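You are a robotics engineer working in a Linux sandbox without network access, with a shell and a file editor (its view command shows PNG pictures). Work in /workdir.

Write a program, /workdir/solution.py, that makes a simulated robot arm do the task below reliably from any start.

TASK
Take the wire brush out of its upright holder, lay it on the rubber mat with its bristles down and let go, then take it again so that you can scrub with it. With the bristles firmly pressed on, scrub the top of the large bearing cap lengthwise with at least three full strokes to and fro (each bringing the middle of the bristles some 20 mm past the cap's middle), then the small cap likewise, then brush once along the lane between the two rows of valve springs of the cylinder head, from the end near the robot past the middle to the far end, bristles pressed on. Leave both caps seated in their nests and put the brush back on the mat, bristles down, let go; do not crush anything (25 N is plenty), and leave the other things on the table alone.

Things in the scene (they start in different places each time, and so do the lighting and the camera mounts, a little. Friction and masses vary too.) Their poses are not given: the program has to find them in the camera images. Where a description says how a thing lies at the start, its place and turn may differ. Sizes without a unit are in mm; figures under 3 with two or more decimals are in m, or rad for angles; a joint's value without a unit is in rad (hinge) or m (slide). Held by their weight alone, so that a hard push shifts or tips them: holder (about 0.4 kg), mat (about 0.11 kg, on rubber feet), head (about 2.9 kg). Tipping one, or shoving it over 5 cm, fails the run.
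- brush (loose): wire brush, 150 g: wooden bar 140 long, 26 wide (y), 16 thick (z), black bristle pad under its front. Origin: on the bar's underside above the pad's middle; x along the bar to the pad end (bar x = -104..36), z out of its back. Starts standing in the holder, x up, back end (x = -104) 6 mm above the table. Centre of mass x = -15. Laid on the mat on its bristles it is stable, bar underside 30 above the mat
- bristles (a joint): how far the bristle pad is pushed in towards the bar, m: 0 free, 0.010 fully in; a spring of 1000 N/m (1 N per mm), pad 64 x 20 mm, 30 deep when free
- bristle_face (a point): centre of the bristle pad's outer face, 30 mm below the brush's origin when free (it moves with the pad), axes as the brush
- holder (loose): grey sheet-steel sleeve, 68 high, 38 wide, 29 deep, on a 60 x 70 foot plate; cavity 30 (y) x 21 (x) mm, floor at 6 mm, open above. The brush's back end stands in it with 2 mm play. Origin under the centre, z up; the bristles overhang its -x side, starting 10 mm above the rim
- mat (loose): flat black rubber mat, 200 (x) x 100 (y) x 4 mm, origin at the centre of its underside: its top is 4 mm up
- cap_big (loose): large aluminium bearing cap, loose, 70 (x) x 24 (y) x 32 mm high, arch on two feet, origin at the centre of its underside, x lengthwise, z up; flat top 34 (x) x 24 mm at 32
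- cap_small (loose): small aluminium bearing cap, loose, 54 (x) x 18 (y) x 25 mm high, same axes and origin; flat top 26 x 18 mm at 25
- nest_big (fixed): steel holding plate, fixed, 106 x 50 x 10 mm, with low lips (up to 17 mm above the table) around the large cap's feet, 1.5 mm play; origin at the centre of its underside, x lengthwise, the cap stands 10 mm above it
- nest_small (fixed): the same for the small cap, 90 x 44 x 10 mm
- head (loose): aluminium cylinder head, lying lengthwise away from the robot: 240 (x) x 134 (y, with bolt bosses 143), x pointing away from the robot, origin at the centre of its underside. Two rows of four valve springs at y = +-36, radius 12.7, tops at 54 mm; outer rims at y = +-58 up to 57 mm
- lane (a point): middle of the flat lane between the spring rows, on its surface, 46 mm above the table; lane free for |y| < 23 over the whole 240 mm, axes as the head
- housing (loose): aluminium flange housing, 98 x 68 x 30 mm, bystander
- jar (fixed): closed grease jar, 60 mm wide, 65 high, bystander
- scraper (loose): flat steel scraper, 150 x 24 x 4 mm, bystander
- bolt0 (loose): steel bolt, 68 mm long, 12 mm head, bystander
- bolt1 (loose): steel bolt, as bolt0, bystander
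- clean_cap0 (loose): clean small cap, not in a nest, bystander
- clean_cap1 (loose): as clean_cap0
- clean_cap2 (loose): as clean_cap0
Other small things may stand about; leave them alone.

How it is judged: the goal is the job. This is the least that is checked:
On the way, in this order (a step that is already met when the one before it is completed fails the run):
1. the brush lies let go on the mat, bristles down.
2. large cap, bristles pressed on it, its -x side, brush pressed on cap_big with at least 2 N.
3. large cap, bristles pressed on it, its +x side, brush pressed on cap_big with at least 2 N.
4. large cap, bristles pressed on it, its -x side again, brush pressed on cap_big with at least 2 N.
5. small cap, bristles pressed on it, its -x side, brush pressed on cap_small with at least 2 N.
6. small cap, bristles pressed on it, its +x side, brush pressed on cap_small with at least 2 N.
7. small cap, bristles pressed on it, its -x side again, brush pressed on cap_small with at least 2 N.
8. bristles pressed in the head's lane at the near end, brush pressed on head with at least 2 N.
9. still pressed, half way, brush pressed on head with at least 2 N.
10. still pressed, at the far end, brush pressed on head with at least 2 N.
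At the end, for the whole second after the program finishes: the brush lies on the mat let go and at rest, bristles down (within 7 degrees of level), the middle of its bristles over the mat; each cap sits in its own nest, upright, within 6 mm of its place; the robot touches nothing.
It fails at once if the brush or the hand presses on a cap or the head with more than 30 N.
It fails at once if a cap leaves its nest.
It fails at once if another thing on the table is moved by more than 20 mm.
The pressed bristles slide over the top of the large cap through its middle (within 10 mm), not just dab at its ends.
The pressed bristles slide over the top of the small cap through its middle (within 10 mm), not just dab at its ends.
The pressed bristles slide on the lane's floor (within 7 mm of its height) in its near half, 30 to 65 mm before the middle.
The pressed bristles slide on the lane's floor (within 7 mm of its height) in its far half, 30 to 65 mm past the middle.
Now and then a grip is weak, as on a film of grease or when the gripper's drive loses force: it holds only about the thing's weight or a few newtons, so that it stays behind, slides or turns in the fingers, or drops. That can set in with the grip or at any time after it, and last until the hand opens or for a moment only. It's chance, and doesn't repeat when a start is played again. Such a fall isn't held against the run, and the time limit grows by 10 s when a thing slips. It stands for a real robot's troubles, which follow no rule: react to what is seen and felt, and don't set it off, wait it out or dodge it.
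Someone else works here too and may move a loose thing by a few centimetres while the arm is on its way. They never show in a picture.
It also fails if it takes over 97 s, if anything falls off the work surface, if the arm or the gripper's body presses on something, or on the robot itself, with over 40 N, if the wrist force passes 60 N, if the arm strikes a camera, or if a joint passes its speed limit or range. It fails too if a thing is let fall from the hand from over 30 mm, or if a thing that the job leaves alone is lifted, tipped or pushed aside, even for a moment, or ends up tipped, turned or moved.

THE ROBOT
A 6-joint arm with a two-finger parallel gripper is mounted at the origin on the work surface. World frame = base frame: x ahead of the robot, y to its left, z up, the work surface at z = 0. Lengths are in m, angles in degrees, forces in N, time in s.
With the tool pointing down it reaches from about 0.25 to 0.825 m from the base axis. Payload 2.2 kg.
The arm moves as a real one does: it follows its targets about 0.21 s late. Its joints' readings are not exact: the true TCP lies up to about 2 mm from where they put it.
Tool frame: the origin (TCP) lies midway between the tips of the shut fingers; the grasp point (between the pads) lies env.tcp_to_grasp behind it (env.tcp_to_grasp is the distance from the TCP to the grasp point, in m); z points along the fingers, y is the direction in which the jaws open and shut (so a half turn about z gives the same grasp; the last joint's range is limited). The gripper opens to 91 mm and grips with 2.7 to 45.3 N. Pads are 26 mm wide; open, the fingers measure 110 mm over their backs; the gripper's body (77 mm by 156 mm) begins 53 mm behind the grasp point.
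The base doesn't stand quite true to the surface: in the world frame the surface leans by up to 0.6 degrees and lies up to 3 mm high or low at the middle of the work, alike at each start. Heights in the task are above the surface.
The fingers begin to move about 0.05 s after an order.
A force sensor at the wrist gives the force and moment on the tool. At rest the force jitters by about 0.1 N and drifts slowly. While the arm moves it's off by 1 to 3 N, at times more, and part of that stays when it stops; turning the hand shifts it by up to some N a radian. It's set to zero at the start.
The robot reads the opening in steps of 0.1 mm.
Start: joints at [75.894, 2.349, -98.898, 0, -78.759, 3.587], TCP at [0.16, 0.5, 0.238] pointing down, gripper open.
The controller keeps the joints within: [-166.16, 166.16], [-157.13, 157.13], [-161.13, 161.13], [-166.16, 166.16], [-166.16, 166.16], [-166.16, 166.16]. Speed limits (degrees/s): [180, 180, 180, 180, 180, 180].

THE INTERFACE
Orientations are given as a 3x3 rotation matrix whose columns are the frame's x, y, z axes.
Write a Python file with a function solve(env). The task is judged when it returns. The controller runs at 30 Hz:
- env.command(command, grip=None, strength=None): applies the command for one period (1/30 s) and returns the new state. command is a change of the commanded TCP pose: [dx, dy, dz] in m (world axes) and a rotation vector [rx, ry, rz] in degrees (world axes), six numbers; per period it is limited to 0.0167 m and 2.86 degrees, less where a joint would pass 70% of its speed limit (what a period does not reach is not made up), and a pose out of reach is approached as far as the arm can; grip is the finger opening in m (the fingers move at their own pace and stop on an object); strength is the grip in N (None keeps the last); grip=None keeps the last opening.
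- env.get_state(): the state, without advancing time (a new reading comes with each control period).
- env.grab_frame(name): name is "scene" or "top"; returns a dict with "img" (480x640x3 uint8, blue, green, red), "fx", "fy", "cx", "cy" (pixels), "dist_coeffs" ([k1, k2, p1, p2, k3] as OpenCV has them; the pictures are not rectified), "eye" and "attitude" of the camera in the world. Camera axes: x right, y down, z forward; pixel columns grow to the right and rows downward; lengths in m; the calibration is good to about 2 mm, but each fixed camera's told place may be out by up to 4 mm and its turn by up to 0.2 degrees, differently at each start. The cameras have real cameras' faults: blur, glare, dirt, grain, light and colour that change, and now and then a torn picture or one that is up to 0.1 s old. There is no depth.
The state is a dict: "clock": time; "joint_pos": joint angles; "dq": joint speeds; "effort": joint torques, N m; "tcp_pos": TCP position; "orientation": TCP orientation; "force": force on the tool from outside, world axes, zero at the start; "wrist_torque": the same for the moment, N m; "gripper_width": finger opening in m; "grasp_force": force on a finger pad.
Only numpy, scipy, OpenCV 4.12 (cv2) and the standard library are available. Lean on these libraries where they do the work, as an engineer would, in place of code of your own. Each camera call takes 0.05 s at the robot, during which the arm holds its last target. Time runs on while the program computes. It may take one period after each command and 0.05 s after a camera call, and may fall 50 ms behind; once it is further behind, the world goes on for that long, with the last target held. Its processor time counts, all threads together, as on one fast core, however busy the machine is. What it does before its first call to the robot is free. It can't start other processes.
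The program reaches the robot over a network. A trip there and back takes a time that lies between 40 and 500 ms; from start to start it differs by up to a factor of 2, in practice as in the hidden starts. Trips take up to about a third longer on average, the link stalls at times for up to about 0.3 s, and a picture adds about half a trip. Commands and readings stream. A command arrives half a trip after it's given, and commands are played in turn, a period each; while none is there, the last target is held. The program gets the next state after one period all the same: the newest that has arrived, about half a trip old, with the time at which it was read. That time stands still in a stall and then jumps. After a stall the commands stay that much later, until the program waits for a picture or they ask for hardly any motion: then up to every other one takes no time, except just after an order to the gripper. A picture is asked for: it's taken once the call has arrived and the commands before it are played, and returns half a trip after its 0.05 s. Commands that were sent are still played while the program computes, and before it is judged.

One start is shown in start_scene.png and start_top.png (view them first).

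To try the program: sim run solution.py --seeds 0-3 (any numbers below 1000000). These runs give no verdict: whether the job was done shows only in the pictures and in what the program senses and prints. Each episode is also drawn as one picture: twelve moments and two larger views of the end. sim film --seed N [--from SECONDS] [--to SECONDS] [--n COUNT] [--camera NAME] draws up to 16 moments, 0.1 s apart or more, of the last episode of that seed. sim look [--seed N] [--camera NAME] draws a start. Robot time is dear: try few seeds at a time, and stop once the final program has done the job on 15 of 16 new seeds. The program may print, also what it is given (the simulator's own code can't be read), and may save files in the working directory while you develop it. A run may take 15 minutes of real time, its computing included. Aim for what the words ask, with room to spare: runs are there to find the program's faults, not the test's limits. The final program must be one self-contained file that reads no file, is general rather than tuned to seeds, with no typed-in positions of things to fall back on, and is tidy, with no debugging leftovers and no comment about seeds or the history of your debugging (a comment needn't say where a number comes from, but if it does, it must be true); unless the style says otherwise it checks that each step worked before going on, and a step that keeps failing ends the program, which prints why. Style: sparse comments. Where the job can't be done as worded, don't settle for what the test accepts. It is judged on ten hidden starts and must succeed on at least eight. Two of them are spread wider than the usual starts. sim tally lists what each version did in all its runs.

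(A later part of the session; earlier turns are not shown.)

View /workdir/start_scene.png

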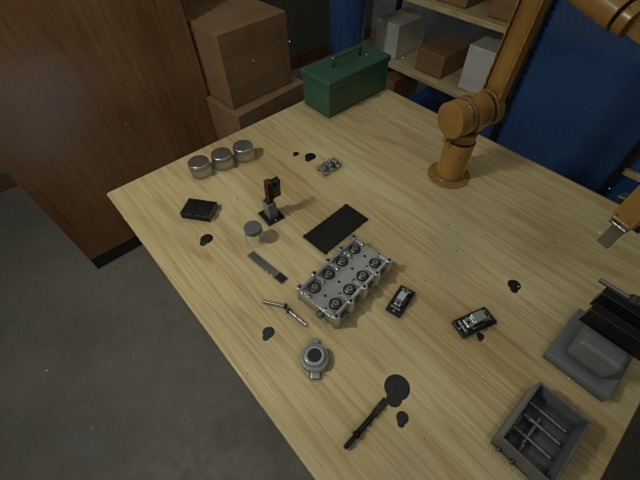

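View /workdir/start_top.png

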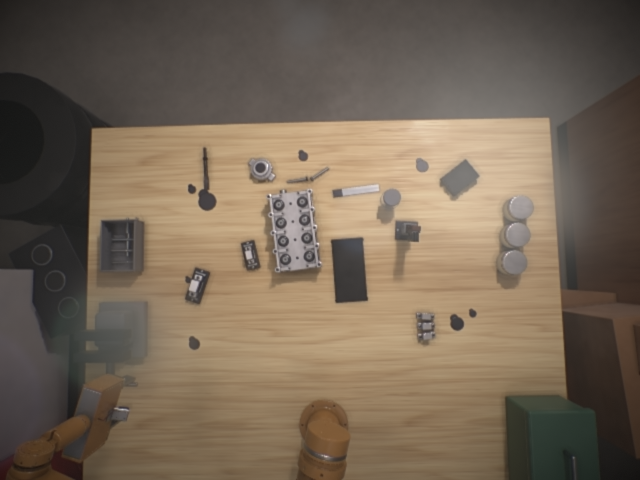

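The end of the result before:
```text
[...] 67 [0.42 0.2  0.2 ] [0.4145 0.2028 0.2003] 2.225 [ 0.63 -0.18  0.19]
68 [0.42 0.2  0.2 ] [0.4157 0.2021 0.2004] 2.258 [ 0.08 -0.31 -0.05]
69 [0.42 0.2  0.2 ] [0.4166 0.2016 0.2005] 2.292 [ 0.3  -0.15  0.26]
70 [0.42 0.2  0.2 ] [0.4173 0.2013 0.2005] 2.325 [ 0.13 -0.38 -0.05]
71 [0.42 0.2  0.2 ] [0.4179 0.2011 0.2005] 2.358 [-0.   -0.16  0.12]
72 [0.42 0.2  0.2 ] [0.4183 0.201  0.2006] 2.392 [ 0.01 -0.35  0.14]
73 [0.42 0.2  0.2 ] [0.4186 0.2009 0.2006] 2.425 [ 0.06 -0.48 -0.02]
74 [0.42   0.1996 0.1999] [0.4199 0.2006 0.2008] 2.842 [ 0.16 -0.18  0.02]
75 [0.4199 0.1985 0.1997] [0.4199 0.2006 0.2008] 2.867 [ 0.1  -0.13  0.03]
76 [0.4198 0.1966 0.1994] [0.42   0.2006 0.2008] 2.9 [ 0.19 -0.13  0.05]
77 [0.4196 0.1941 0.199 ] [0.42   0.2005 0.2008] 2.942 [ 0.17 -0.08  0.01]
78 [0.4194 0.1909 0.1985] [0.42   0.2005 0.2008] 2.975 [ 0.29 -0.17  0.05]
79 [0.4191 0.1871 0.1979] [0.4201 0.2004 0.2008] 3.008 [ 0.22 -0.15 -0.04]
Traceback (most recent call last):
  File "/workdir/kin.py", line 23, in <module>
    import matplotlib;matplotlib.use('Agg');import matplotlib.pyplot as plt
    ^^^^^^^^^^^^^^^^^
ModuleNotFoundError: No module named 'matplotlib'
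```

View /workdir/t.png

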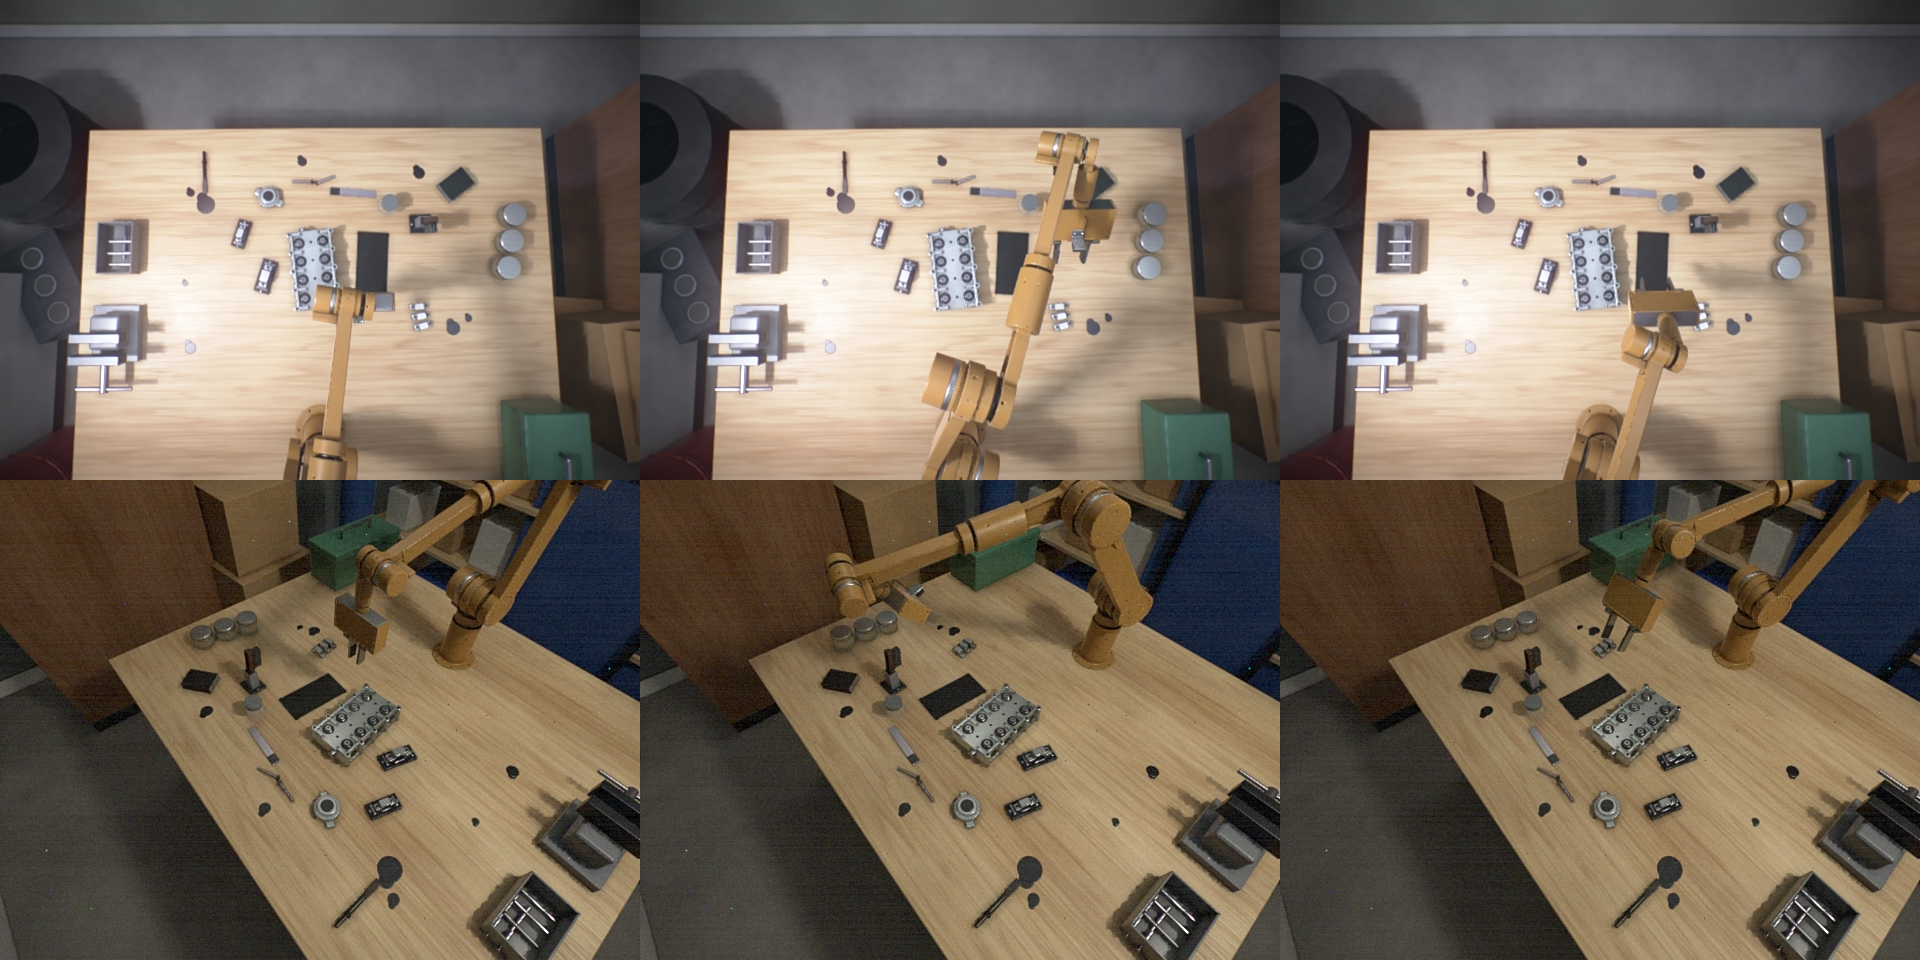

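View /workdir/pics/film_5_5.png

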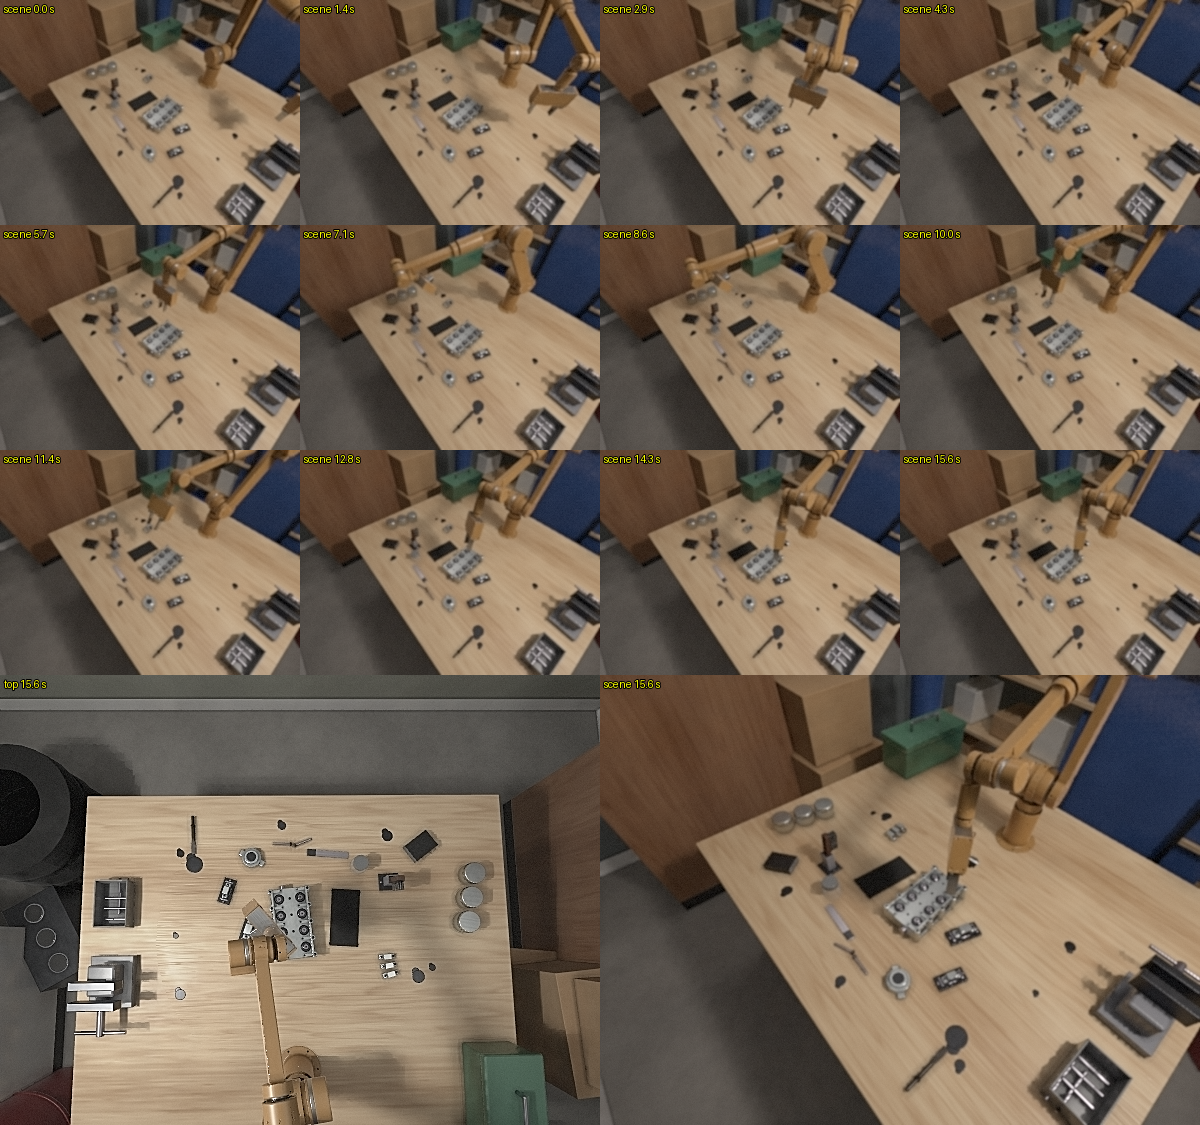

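```bash
cd /workdir; python3 - <<'E'
import pickle,cv2,numpy as np,glob
log,fr=pickle.load(open('/workdir/wig.pkl','rb'))
def pr(f,p):
    c=(np.array(p)-f['eye'])@f['attitude']; return int(c[0]/c[2]*f['fx']+f['cx']),int(c[1]/c[2]*f['fy']+f['cy'])
rows=[]
for k in (1,2):
    r=[]
    for f in fr:
        u,v=pr(f[k],f[0]['tcp_pos']-.06*f[0]['orientation'][:,2]); r.append(cv2.resize(f[k]['img'][v-50:v+50,u-50:u+50],None,fx=3.8,fy=3.8,interpolation=cv2.INTER_CUBIC))
    rows.append(np.hstack(r))
cv2.imwrite('t.png',np.vstack(rows)); print(fr[1][0]['orientation'])
fs=sorted(glob.glob('data/*.pkl'));T=[];S=[]
for n in fs:
    d=pickle.load(open(n,'rb'))
    T.append(cv2.resize(d[0]['img'][130:350,160:480],None,fx=1.5,fy=1.5,interpolation=cv2.INTER_CUBIC))
cv2.imwrite('s.png',np.vstack([np.hstack(T[i:i+4]) for i in range(0,20,4)]))
E
```

View /workdir/t.png

View /workdir/s.png

```text
[[ 9.99997288e-01  8.36546865e-04  2.17350217e-03]
 [ 8.37054480e-04 -9.99999623e-01 -2.32647833e-04]
 [ 2.17330673e-03  2.34466541e-04 -9.99997611e-01]]
```

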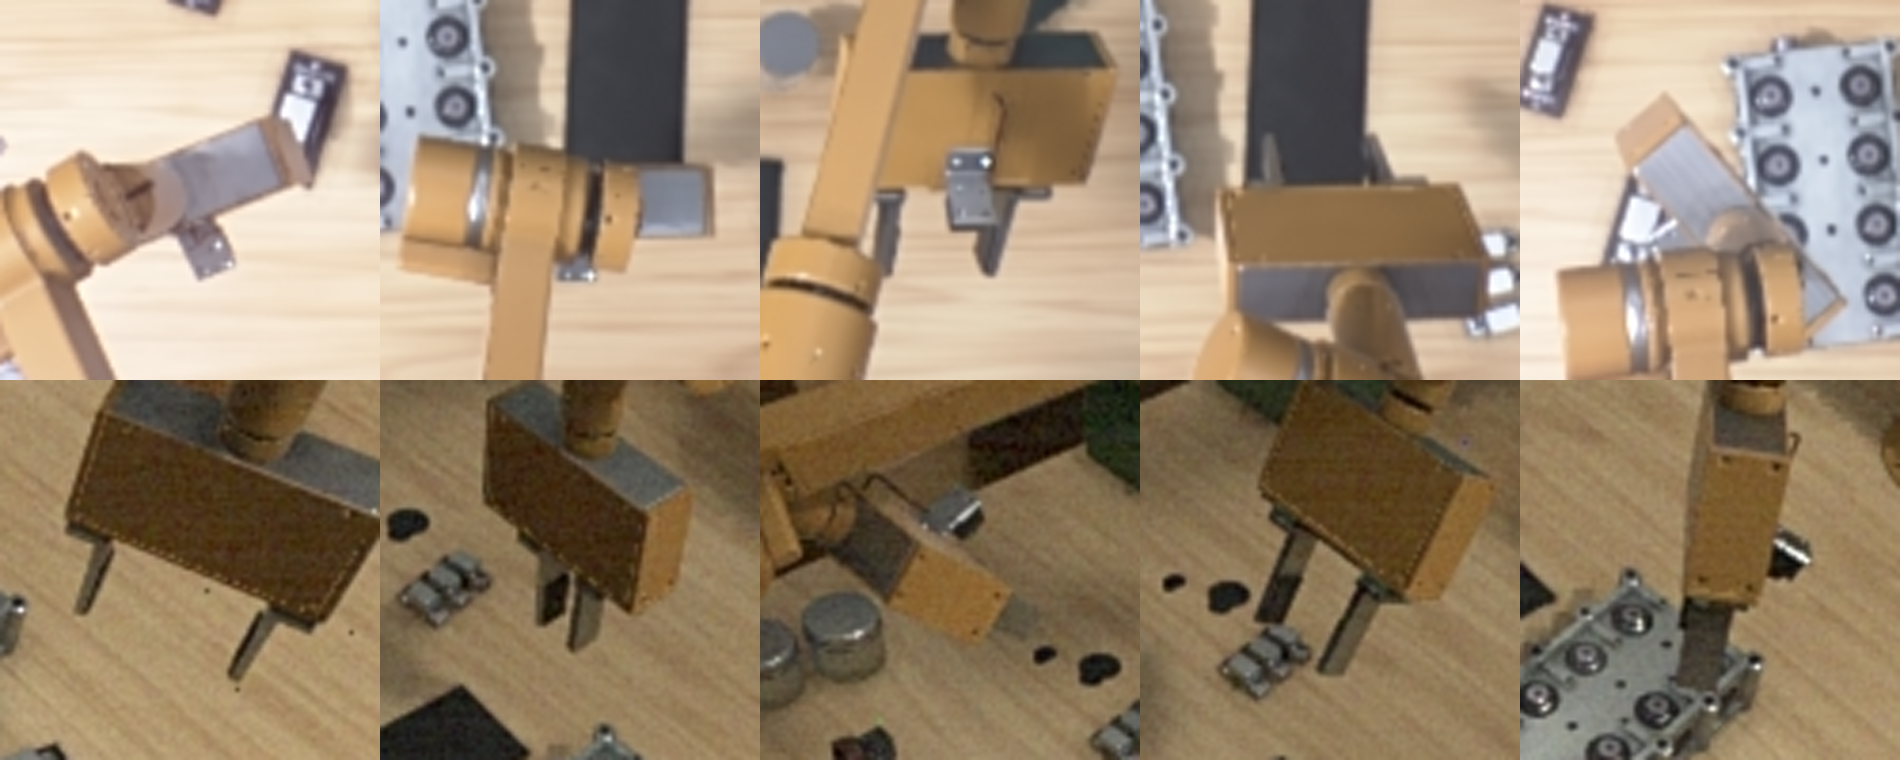

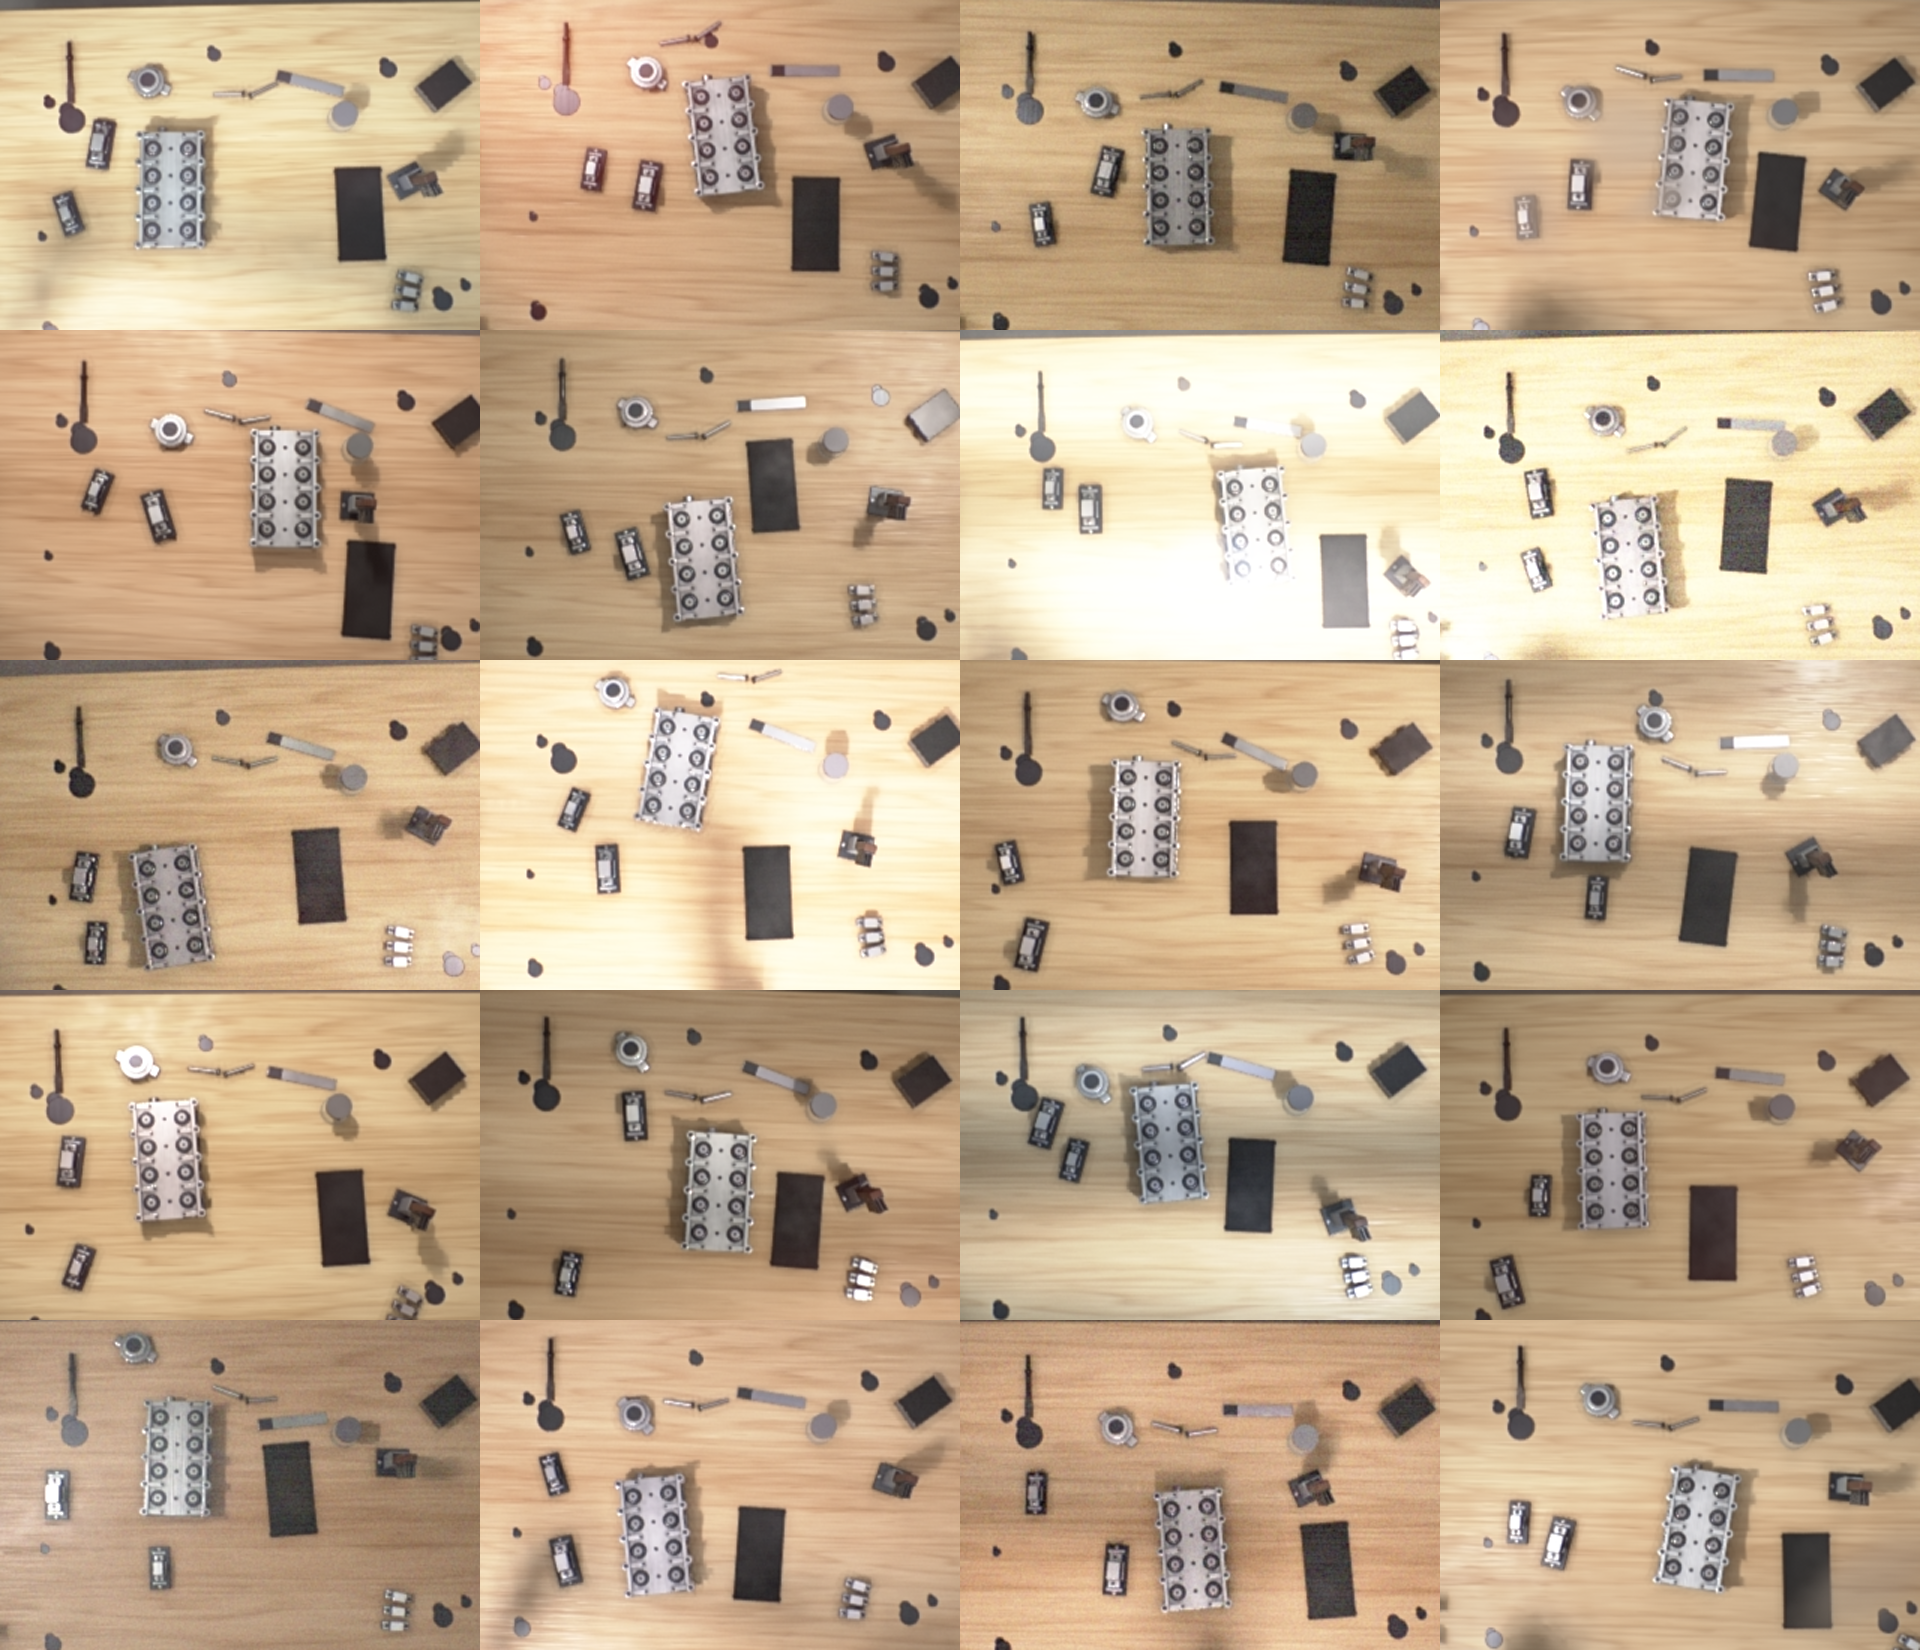

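```bash
cd /workdir; cat > vis.py <<'E'
import cv2
import numpy as np
from scipy.spatial.transform import Rotation

cv2.setNumThreads(1)
MM = 1e-3
X, Y, Z = np.eye(3)


def pose(pos=(0, 0, 0), rot=None):
    T = np.eye(4)
    T[:3, 3] = pos
    if rot is not None:
        T[:3, :3] = rot
    return T


def turn(axis, degrees):
    return Rotation.from_rotvec(np.radians(degrees) * np.asarray(axis, float)).as_matrix()


def shifted(T, offset):
    return pose(T[:3, 3] + offset, T[:3, :3])


def apply(T, points):
    return points @ T[:3, :3].T + T[:3, 3]


def heading(T):
    return np.degrees(np.arctan2(T[1, 0], T[0, 0]))


# ---------------------------------------------------------------- shapes

# Colours are blue, green, red relative to the table's.
TABLE, METAL, GREY = (1, 1, 1), (1.35, 0.95, 0.8), (0.85, 0.6, 0.5)
DARK, BLACK, BROWN = (0.42, 0.3, 0.26), (0.28, 0.2, 0.17), (0.35, 0.33, 0.45)
BOX_FACES = [(0, 1, 3, 2), (4, 6, 7, 5), (0, 4, 5, 1), (2, 3, 7, 6), (0, 2, 6, 4), (1, 5, 7, 3)]
BOX_NORMALS = np.array([-X, X, -Y, Y, -Z, Z])


def corners(xs, ys, zs):
    return np.array([(x, y, z) for x in xs for y in ys for z in zs]) * MM


def box(xs, ys, zs, colour):
    c = corners(xs, ys, zs)
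    return [(c[list(face)], normal, colour) for face, normal in zip(BOX_FACES, BOX_NORMALS)]


def disc(x, y, z, radius, colour):
    a = np.linspace(0, 2 * np.pi, 12, endpoint=False)
    return [(np.c_[x + radius * np.cos(a), y + radius * np.sin(a), z + 0 * a] * MM, Z, colour)]


def moved(faces, T):
    return [(apply(T, points), T[:3, :3] @ normal, colour) for points, normal, colour in faces]


class Shape:
    """Faces in painting order. Faces of one colour and normal share a label; label 0 is the table."""

    def __init__(self, faces):
        keys = [(colour, tuple(np.round(normal, 2) + 0.0)) for _, normal, colour in faces]
        kinds = list(dict.fromkeys(keys))
        self.labels = [kinds.index(key) + 1 for key in keys]
        self.colours = np.array([TABLE] + [colour for colour, _ in kinds], np.float32)
        self.label_normals = np.array([Z] + [normal for _, normal in kinds])
        self.points = np.vstack([face[0] for face in faces])
        self.ends = np.cumsum([0] + [len(face[0]) for face in faces])
        self.normals = np.array([face[1] for face in faces])

    def shaded(self, T):
        up = np.clip(self.label_normals @ T[2, :3], 0, 1)
        up[0] = 1
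        return self.colours * (0.7 + 0.3 * up[:, None]).astype(np.float32)


def cap_shape(plate, length, top, width, height):
    y = (-width / 2, width / 2)
    return Shape(box((-plate[0] / 2, plate[0] / 2), (-plate[1] / 2, plate[1] / 2), (0, 10), DARK)
                 + box((-length / 2, length / 2), y, (10, 10 + height / 2), GREY)
                 + box((-top / 2, top / 2), y, (10 + height / 2, 10 + height), METAL))


def head_shape():
    faces = box((-120, 120), (-62, 62), (0, 46), METAL)
    for x in (-87, -29, 29, 87):
        for y in (-36, 36):
            faces += disc(x, y, 48, 18, DARK) + disc(x, y, 54, 8, GREY)
    return Shape(faces)


BAR = box((-104, 36), (-13, 13), (0, 16), BROWN)
PAD = box((-32, 32), (-10, 10), (-30, 0), BLACK)
IN_HOLDER = pose((-0.008, 0, 0.110), turn(Y, -90) @ turn(X, 180))
MAT = Shape(box((-100, 100), (-50, 50), (0, 4), BLACK))
CAP_BIG = cap_shape((106, 50), 70, 34, 24, 32)
CAP_SMALL = cap_shape((90, 44), 54, 26, 18, 25)
HEAD = head_shape()
HOLDER_FACES = box((-30, 30), (-35, 35), (0, 5), DARK) + box((-14.5, 14.5), (-19, 19), (5, 68), GREY)
EMPTY_HOLDER = Shape(HOLDER_FACES)
UPPER_BAR = box((-42, 36), (-13, 13), (0, 16), BROWN)
FULL_HOLDER = Shape(HOLDER_FACES + moved(PAD + UPPER_BAR, IN_HOLDER))


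# ---------------------------------------------------------------- vision

PIXEL = 0.0025
MAP_ORIGIN = np.array([-0.1, -0.9])
MAP_SIZE = (440, 640)
OPPONENT = np.array([[1 / 3, 1 / 3, 1 / 3], [0.7, 0, -0.7], [0.4, -0.8, 0.4]], np.float32)


class View:
    """A picture redrawn on the table plane: columns run along world x, rows along world y."""

    def __init__(self, frame, shift=(0, 0, 0)):
        self.eye = frame["eye"] + shift
        K = np.array([[frame["fx"], 0, frame["cx"]], [0, frame["fy"], frame["cy"]], [0, 0, 1]])
        to_ray = frame["attitude"].T @ np.c_[PIXEL * X, PIXEL * Y, np.r_[MAP_ORIGIN, 0] - self.eye]
        maps = cv2.initUndistortRectifyMap(K, frame["dist_coeffs"], np.linalg.inv(to_ray), np.eye(3),
                                           MAP_SIZE, cv2.CV_32FC1)
        flat = cv2.remap(frame["img"], *maps, cv2.INTER_LINEAR, borderMode=cv2.BORDER_REPLICATE)
        table = np.median(flat[200:520:4, 120:360:4].reshape(-1, 3), axis=0)
        self.image = cv2.transform(flat.astype(np.float32), OPPONENT / table.astype(np.float32))
        self.clear = np.ones(flat.shape[:2], np.uint8)
        self.coarse = cv2.resize(self.image, None, fx=0.5, fy=0.5, interpolation=cv2.INTER_AREA)

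    def project(self, points):
        scale = self.eye[2] / np.maximum(self.eye[2] - points[:, 2:], 0.05)
        return (self.eye[:2] + (points[:, :2] - self.eye[:2]) * scale - MAP_ORIGIN) / PIXEL

    def window(self, shape, T, margin):
        uv = self.project(apply(T, shape.points))
        low = np.clip(uv.min(0) - margin, 0, np.subtract(MAP_SIZE, 8)).astype(int) // 2 * 2
        high = np.clip(uv.max(0) + margin + 2, low + 4, MAP_SIZE).astype(int) // 2 * 2
        return low, high

    def paint(self, shape, T, low, high, zoom):
        uv = (self.project(apply(T, shape.points)) - low + 0.5) * zoom - 0.5
        uv = np.round(uv * 16).astype(np.int32)
        eye = (self.eye - T[:3, 3]) @ T[:3, :3]
        facing = np.sum((eye - shape.points[shape.ends[:-1]]) * shape.normals, axis=1) > 0
        labels = np.zeros((high - low)[::-1] * zoom, np.uint8)
        for i in np.flatnonzero(facing):
            cv2.fillConvexPoly(labels, uv[shape.ends[i]:shape.ends[i + 1]], shape.labels[i], cv2.LINE_4, 4)
        return labels


def crop(image, low, high):
    return image[low[1]:high[1], low[0]:high[0]]


def soften(labels, palette, zoom):
    table = np.zeros((256, 1, 3), np.float32)
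    table[:len(palette), 0] = palette
    image = cv2.LUT(cv2.merge([labels] * 3), table)
    image = cv2.resize(image, None, fx=1 / zoom, fy=1 / zoom, interpolation=cv2.INTER_AREA)
    return cv2.GaussianBlur(image, (5, 5), 0.9, borderType=cv2.BORDER_REPLICATE)


def search(views, shape, guesses, reach):
    """Slide each guess over the table by up to `reach`; return (score, pose) pairs, best first."""
    n = int(reach / (2 * PIXEL))
    found = []
    for T in guesses:
        total = 0
        palette = shape.shaded(T) @ OPPONENT.T
        for view in views:
            low, high = view.window(shape, T, 4)
            template = cv2.resize(palette[view.paint(shape, T, low, high, 1)], None, fx=0.5, fy=0.5,
                                  interpolation=cv2.INTER_AREA)
            low, high = low // 2 - n, high // 2 + n
            rows = np.clip(np.arange(low[1], high[1]), 0, view.coarse.shape[0] - 1)
            cols = np.clip(np.arange(low[0], high[0]), 0, view.coarse.shape[1] - 1)
            area = view.coarse.take(rows, 0).take(cols, 1)
            total = total + cv2.matchTemplate(area, template, cv2.TM_CCOEFF_NORMED) / len(views)
        for _ in range(2):
            _, score, _, peak = cv2.minMaxLoc(total)
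            found.append((score, shifted(T, np.r_[np.subtract(peak, n) * 2 * PIXEL, 0])))
            cv2.circle(total, peak, 8, -1, -1)
    return sorted(found, key=lambda item: -item[0])


def nudged(T, twist):
    return T @ pose(twist[:3], Rotation.from_rotvec(twist[3:]).as_matrix())


def on_table(T):
    """The twists, in the thing's own frame, that slide it over the table."""
    R = T[:3, :3]
    return np.array([np.r_[R[0], 0, 0, 0] * MM, np.r_[R[1], 0, 0, 0] * MM, np.r_[0, 0, 0, R[2]] * 0.02])


def refine(views, shape, T, twists=None, rounds=8):
    """Gauss-Newton on the drawn shape against the pictures, refitting each face's colour as it goes."""
    zoom = 3
    for _ in range(rounds):
        steps = on_table(T) if twists is None else twists
        H, g = 0.3 * np.eye(len(steps)), np.zeros(len(steps))
        for view in views:
            low, high = view.window(shape, T, 6)
            labels = view.paint(shape, T, low, high, zoom)
            near = cv2.dilate(labels[1::zoom, 1::zoom], np.ones((7, 7), np.uint8))
            used = (near > 0) & (crop(view.clear, low, high) > 0)
            if used.sum() < 40:
                continue
            seen = crop(view.image, low, high)[used]
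            prior = shape.shaded(T) @ OPPONENT.T
            count = len(prior)
            one_hot = np.eye(count, count + 2, dtype=np.float32)
            cover = np.hstack([soften(labels, one_hot[:, i:i + 3], zoom)[used] for i in range(0, count, 3)])
            cover = cover[:, :count]
            palette = np.linalg.solve(cover.T @ cover + np.eye(count), cover.T @ seen + prior)
            error = seen - cover @ palette
            size = np.sum(error ** 2, axis=1)
            variance = np.median(size) + 1e-3
            weight = np.repeat(1 / (variance + size / 6), 3)
            J = np.array([(soften(view.paint(shape, nudged(T, s), low, high, zoom), palette, zoom)
                           - soften(view.paint(shape, nudged(T, -s), low, high, zoom), palette, zoom))[used].ravel() / 2
                          for s in steps])
            H += (J * weight) @ J.T
            g += (J * weight) @ error.ravel()
        move = np.clip(1.4 * np.linalg.solve(H, g), -4, 4)
        T = nudged(T, move @ steps)
        if np.abs(move).max() < 0.15:
            break
    return T


def likeness(views, shape, T):
    """Correlation of the drawn shape with the pictures, each weighted by how much of it shows."""
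    total = weights = 0
    for view in views:
        low, high = view.window(shape, T, 5)
        labels = view.paint(shape, T, low, high, 2)
        near = cv2.dilate(labels[::2, ::2], np.ones((7, 7), np.uint8)) > 0
        used = near & (crop(view.clear, low, high) > 0)
        if used.sum() < 40:
            continue
        a = soften(labels, shape.shaded(T) @ OPPONENT.T, 2)[used]
        b = crop(view.image, low, high)[used]
        a, b = a - a.mean(0), b - b.mean(0)
        weight = (used.sum() / near.sum()) ** 2
        total += weight * np.sum(a * b) / np.sqrt(np.sum(a * a) * np.sum(b * b) + 1e-9)
        weights += weight
    return total / max(weights, 0.1)
E
cat > tv.py <<'E'
from vis import *
import pickle,glob,time
np.set_printoptions(precision=1,suppress=True,linewidth=200)
res=[]
for fn in sorted(glob.glob('data/*.pkl')):
    d=pickle.load(open(fn,'rb'));t=time.process_time()
    V=[View(d[0]),View(d[1])];line=fn[5:14];r={}
    for name,sh in dict(mat=MAT,head=HEAD,big=CAP_BIG,small=CAP_SMALL,hold=FULL_HOLDER).items():
        if name=='hold': c=search(V,sh,[pose((x,y,0),turn(Z,a)) for x in (.37,.63) for y in (-.39,-.13,.13,.39) for a in range(0,360,20)],.13)
        else: c=search(V,sh,[pose((.5,y,0),turn(Z,a)) for y in (-.25,.25) for a in range(-90,90,6 if name=='head' else 12)],.27)
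        T=refine(V,sh,c[0][1]); a,b=[refine([v],sh,T) for v in V]; r[name]=(T,a,b)
        line+=' |%s %.2f %.2f,%.2f d%s %4.1f'%(name,c[0][0],likeness(V[:1],sh,a),likeness(V[1:],sh,b),(a-b)[:2,3]*1e3,heading(a)-heading(b))
    print(line,'%.2f'%(time.process_time()-t));res.append((fn,r))
pickle.dump(res,open('res.pkl','wb'))
# averaged appearance in each thing's own frame
out=[]
for name,z,w in (('head',.05,.15),('big',.02,.07),('small',.02,.07),('hold',.004,.07)):
    col=[]
    for k in (0,1):
        acc=0
        for fn,r in res:
            v=View(pickle.load(open(fn,'rb'))[k]);g=np.linspace(-w,w,450);xx,yy=np.meshgrid(g,g)
            uv=v.project(apply(r[name][1+k],np.c_[xx.ravel(),yy.ravel(),z+0*xx.ravel()])).reshape(450,450,2).astype('f')
            acc=acc+cv2.remap(v.image,uv,None,cv2.INTER_CUBIC)@np.linalg.inv(OPPONENT).T/len(res)
        col.append(acc*[110,160,190])
    out.append(np.vstack(col))
cv2.imwrite('t.png',np.hstack(out))
E
OMP_NUM_THREADS=1 OPENBLAS_NUM_THREADS=1 python3 tv.py
```

View /workdir/t.png

```text
g0_441116 |mat 0.87 0.97,0.95 d[-5.8  2.3] -0.1 |head 0.48 0.66,0.58 d[-3.5  7.3] -0.2 |big 0.72 0.83,0.77 d[-1.7  6.2]  0.1 |small 0.66 0.84,0.56 d[-2.4  7.1]  0.0 |hold 0.77 0.86,0.82 d[-4.9  1.1]  0.1 2.32
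g1_464080 |mat 0.89 0.98,0.97 d[-0.2 -2.7] -0.1 |head 0.58 0.69,0.60 d[ 0.9 -0.1] -0.1 |big 0.81 0.77,0.86 d[ 1.2 -1.2] -0.3 |small 0.76 0.71,0.85 d[ 2.2 -0.3]  0.9 |hold 0.79 0.81,0.86 d[ 0.  -3.7] -2.4 1.88
g2_450811 |mat 0.92 0.97,0.94 d[ 2.7 -6.2] -0.2 |head 0.53 0.71,0.56 d[7.  0.4] -0.5 |big 0.77 0.83,0.81 d[ 5.9 -1.8] -0.2 |small 0.75 0.73,0.86 d[ 6.3 -0.3] -0.0 |hold 0.71 0.75,0.82 d[  6.4 -10.4]  2.8 1.74
g3_456018 |mat 0.91 0.98,0.96 d[8.9 2.9] -0.4 |head 0.53 0.69,0.57 d[9.3 5.9] -0.1 |big 0.68 0.72,0.71 d[6.9 2. ] -0.7 |small 0.67 0.66,0.82 d[11.4  4.8]  0.4 |hold 0.74 0.89,0.83 d[9.7 4.1] -1.7 1.71
h_438320. |mat 0.88 0.97,0.86 d[ 2.7 -2.7] -0.1 |head 0.61 0.68,0.61 d[ 3.  -0.1] -0.2 |big 0.84 0.85,0.78 d[ 2.4 -1.2]  0.5 |small 0.80 0.77,0.86 d[ 2.7 -0.5] -0.3 |hold 0.65 0.87,0.76 d[ 3.9 -2.9]  2.3 1.68
h_446421. |mat 0.91 0.96,0.94 d[0.1 0.2]  0.1 |head 0.49 0.61,0.51 d[0.7 2. ]  0.1 |big 0.75 0.66,0.67 d[0.1 1.4] -0.1 |small 0.76 0.67,0.74 d[2. 3.] -0.5 |hold 0.75 0.74,0.87 d[-6.8  1.8]  2.5 1.64
h_448186. |mat 0.87 0.89,0.96 d[-1.   0.2] -0.1 |head 0.43 0.50,0.43 d[-2.6  2.9] -0.9 |big 0.67 0.80,0.58 d[1.6 3.7]  0.1 |small 0.75 0.85,0.56 d[0.2 3.7]  1.0 |hold 0.78 0.71,0.80 d[ 1.6 -1.1]  1.1 1.72
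h_449199. |mat 0.93 0.97,0.95 d[ 5.8 -2.3] -0.3 |head 0.49 0.63,0.53 d[8.6 1.2] -0.4 |big 0.73 0.77,0.78 d[9.7 0.8] -0.6 |small 0.72 0.69,0.83 d[10.3  1.3] -0.8 |hold 0.75 0.87,0.85 d[ 5.4 -3.8] -0.4 1.75
h_452460. |mat 0.85 0.97,0.83 d[-2.4 -9.4] -0.4 |head 0.59 0.73,0.56 d[-2.2 -4.9] -0.1 |big 0.76 0.73,0.79 d[-1.5 -3.6] -0.4 |small 0.77 0.77,0.84 d[-0.9 -3. ]  0.3 |hold 0.71 0.75,0.77 d[ -1.5 -10.1] -3.4 1.75
h_460202. |mat 0.91 0.95,0.94 d[-0.5 -1.4]  0.0 |head 0.60 0.70,0.57 d[-0.5  0.8] -0.2 |big 0.70 0.66,0.66 d[-0.3 -1.9] -1.1 |small 0.83 0.92,0.68 d[1.  0.3] -0.4 |hold 0.68 0.84,0.84 d[ 0.3 -4.2]  0.4 1.67
h_460679. |mat 0.89 0.97,0.95 d[-0.9  1.2] -0.3 |head 0.60 0.71,0.57 d[0.3 3.3]  0.1 |big 0.81 0.83,0.81 d[-0.3  3.7]  0.7 |small 0.72 0.71,0.75 d[1.2 2.6] -0.3 |hold 0.72 0.52,0.51 d[-0.9  2.2] -6.3 1.68
h_471505. |mat 0.94 0.97,0.95 d[-0.9 -0.2] -0.3 |head 0.54 0.61,0.61 d[-0.6  2.9] -0.3 |big 0.75 0.77,0.77 d[-0.   2.2] -0.0 |small 0.73 0.79,0.77 d[-0.3  2. ] -0.4 |hold 0.73 0.51,0.58 d[-6.2 -2.8] -3.9 1.66
h_471906. |mat 0.91 0.97,0.95 d[4.7 4.5]  0.0 |head 0.44 0.60,0.49 d[8. 7.]  0.0 |big 0.69 0.80,0.83 d[6.9 6.9]  0.4 |small 0.72 0.86,0.88 d[7.7 7.3] -0.4 |hold 0.83 0.87,0.84 d[4.9 2.6]  0.6 1.82
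h_472041. |mat 0.90 0.97,0.93 d[-2.7 -0.5] -0.3 |head 0.43 0.64,0.29 d[-0.8  3.3] -0.3 |big 0.69 0.63,0.66 d[-3.9 -1.2] -1.3 |small 0.73 0.66,0.73 d[-0.7  2.5] -0.9 |hold 0.68 0.79,0.80 d[-1.1 -0.9] -3.1 1.82
h_472423. |mat 0.87 0.95,0.90 d[1.6 1.1]  0.0 |head 0.42 0.64,0.42 d[1.  3.2] -0.5 |big 0.65 0.67,0.64 d[ 0.7 -0.4]  0.2 |small 0.76 0.85,0.61 d[1.8 3.3] -0.0 |hold 0.71 0.71,0.75 d[ 3.9 -0.4]  0.6 1.72
h_472649. |mat 0.87 0.98,0.96 d[7.1 3.1] -0.1 |head 0.58 0.77,0.63 d[6.1 4.7]  0.1 |big 0.79 0.84,0.87 d[8.2 1.9] -0.0 |small 0.75 0.77,0.81 d[6.1 3.2] -0.3 |hold 0.78 0.76,0.80 d[5.9 3.1] -7.3 1.96
h_474423. |mat 0.93 0.97,0.97 d[4.6 0.9] -0.0 |head 0.47 0.59,0.60 d[6.2 4.9] -0.2 |big 0.67 0.71,0.58 d[1.5 0.1] -0.0 |small 0.71 0.65,0.89 d[6.1 3.3] -0.6 |hold 0.79 0.82,0.80 d[ 5.5 -0.6]  2.5 1.78
h_476789. |mat 0.91 0.97,0.95 d[-1.1 -2.6] -0.1 |head 0.63 0.69,0.61 d[ 0.3 -0.2] -0.3 |big 0.82 0.79,0.85 d[ 1.3 -1.6] -1.0 |small 0.78 0.83,0.67 d[ 1.7 -1.5] -0.4 |hold 0.80 0.88,0.80 d[-0.2 -3.8] -0.9 1.78
h_478037. |mat 0.90 0.96,0.91 d[-4.2 -2.5] -0.0 |head 0.61 0.68,0.59 d[-3.3  1.1] -0.5 |big 0.68 0.68,0.63 d[-3.4 -4.2]  0.6 |small 0.69 0.81,0.52 d[-0.5 -0. ]  2.0 |hold 0.67 0.79,0.77 d[-2.5 -1.7]  0.9 1.78
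h_479181. |mat 0.88 0.94,0.95 d[-8.8  4.3] -0.2 |head 0.55 0.71,0.55 d[-6.5  8. ] -0.6 |big 0.69 0.67,0.82 d[-5.9  6.1] -0.5 |small 0.68 0.69,0.83 d[-4.6  7. ] -0.2 |hold 0.75 0.82,0.80 d[-7.5  3.7]  1.2 1.92
[ WARN:0@39.848] global loadsave.cpp:1063 imwrite_ Unsupported depth image for selected encoder is fallbacked to CV_8U.
```

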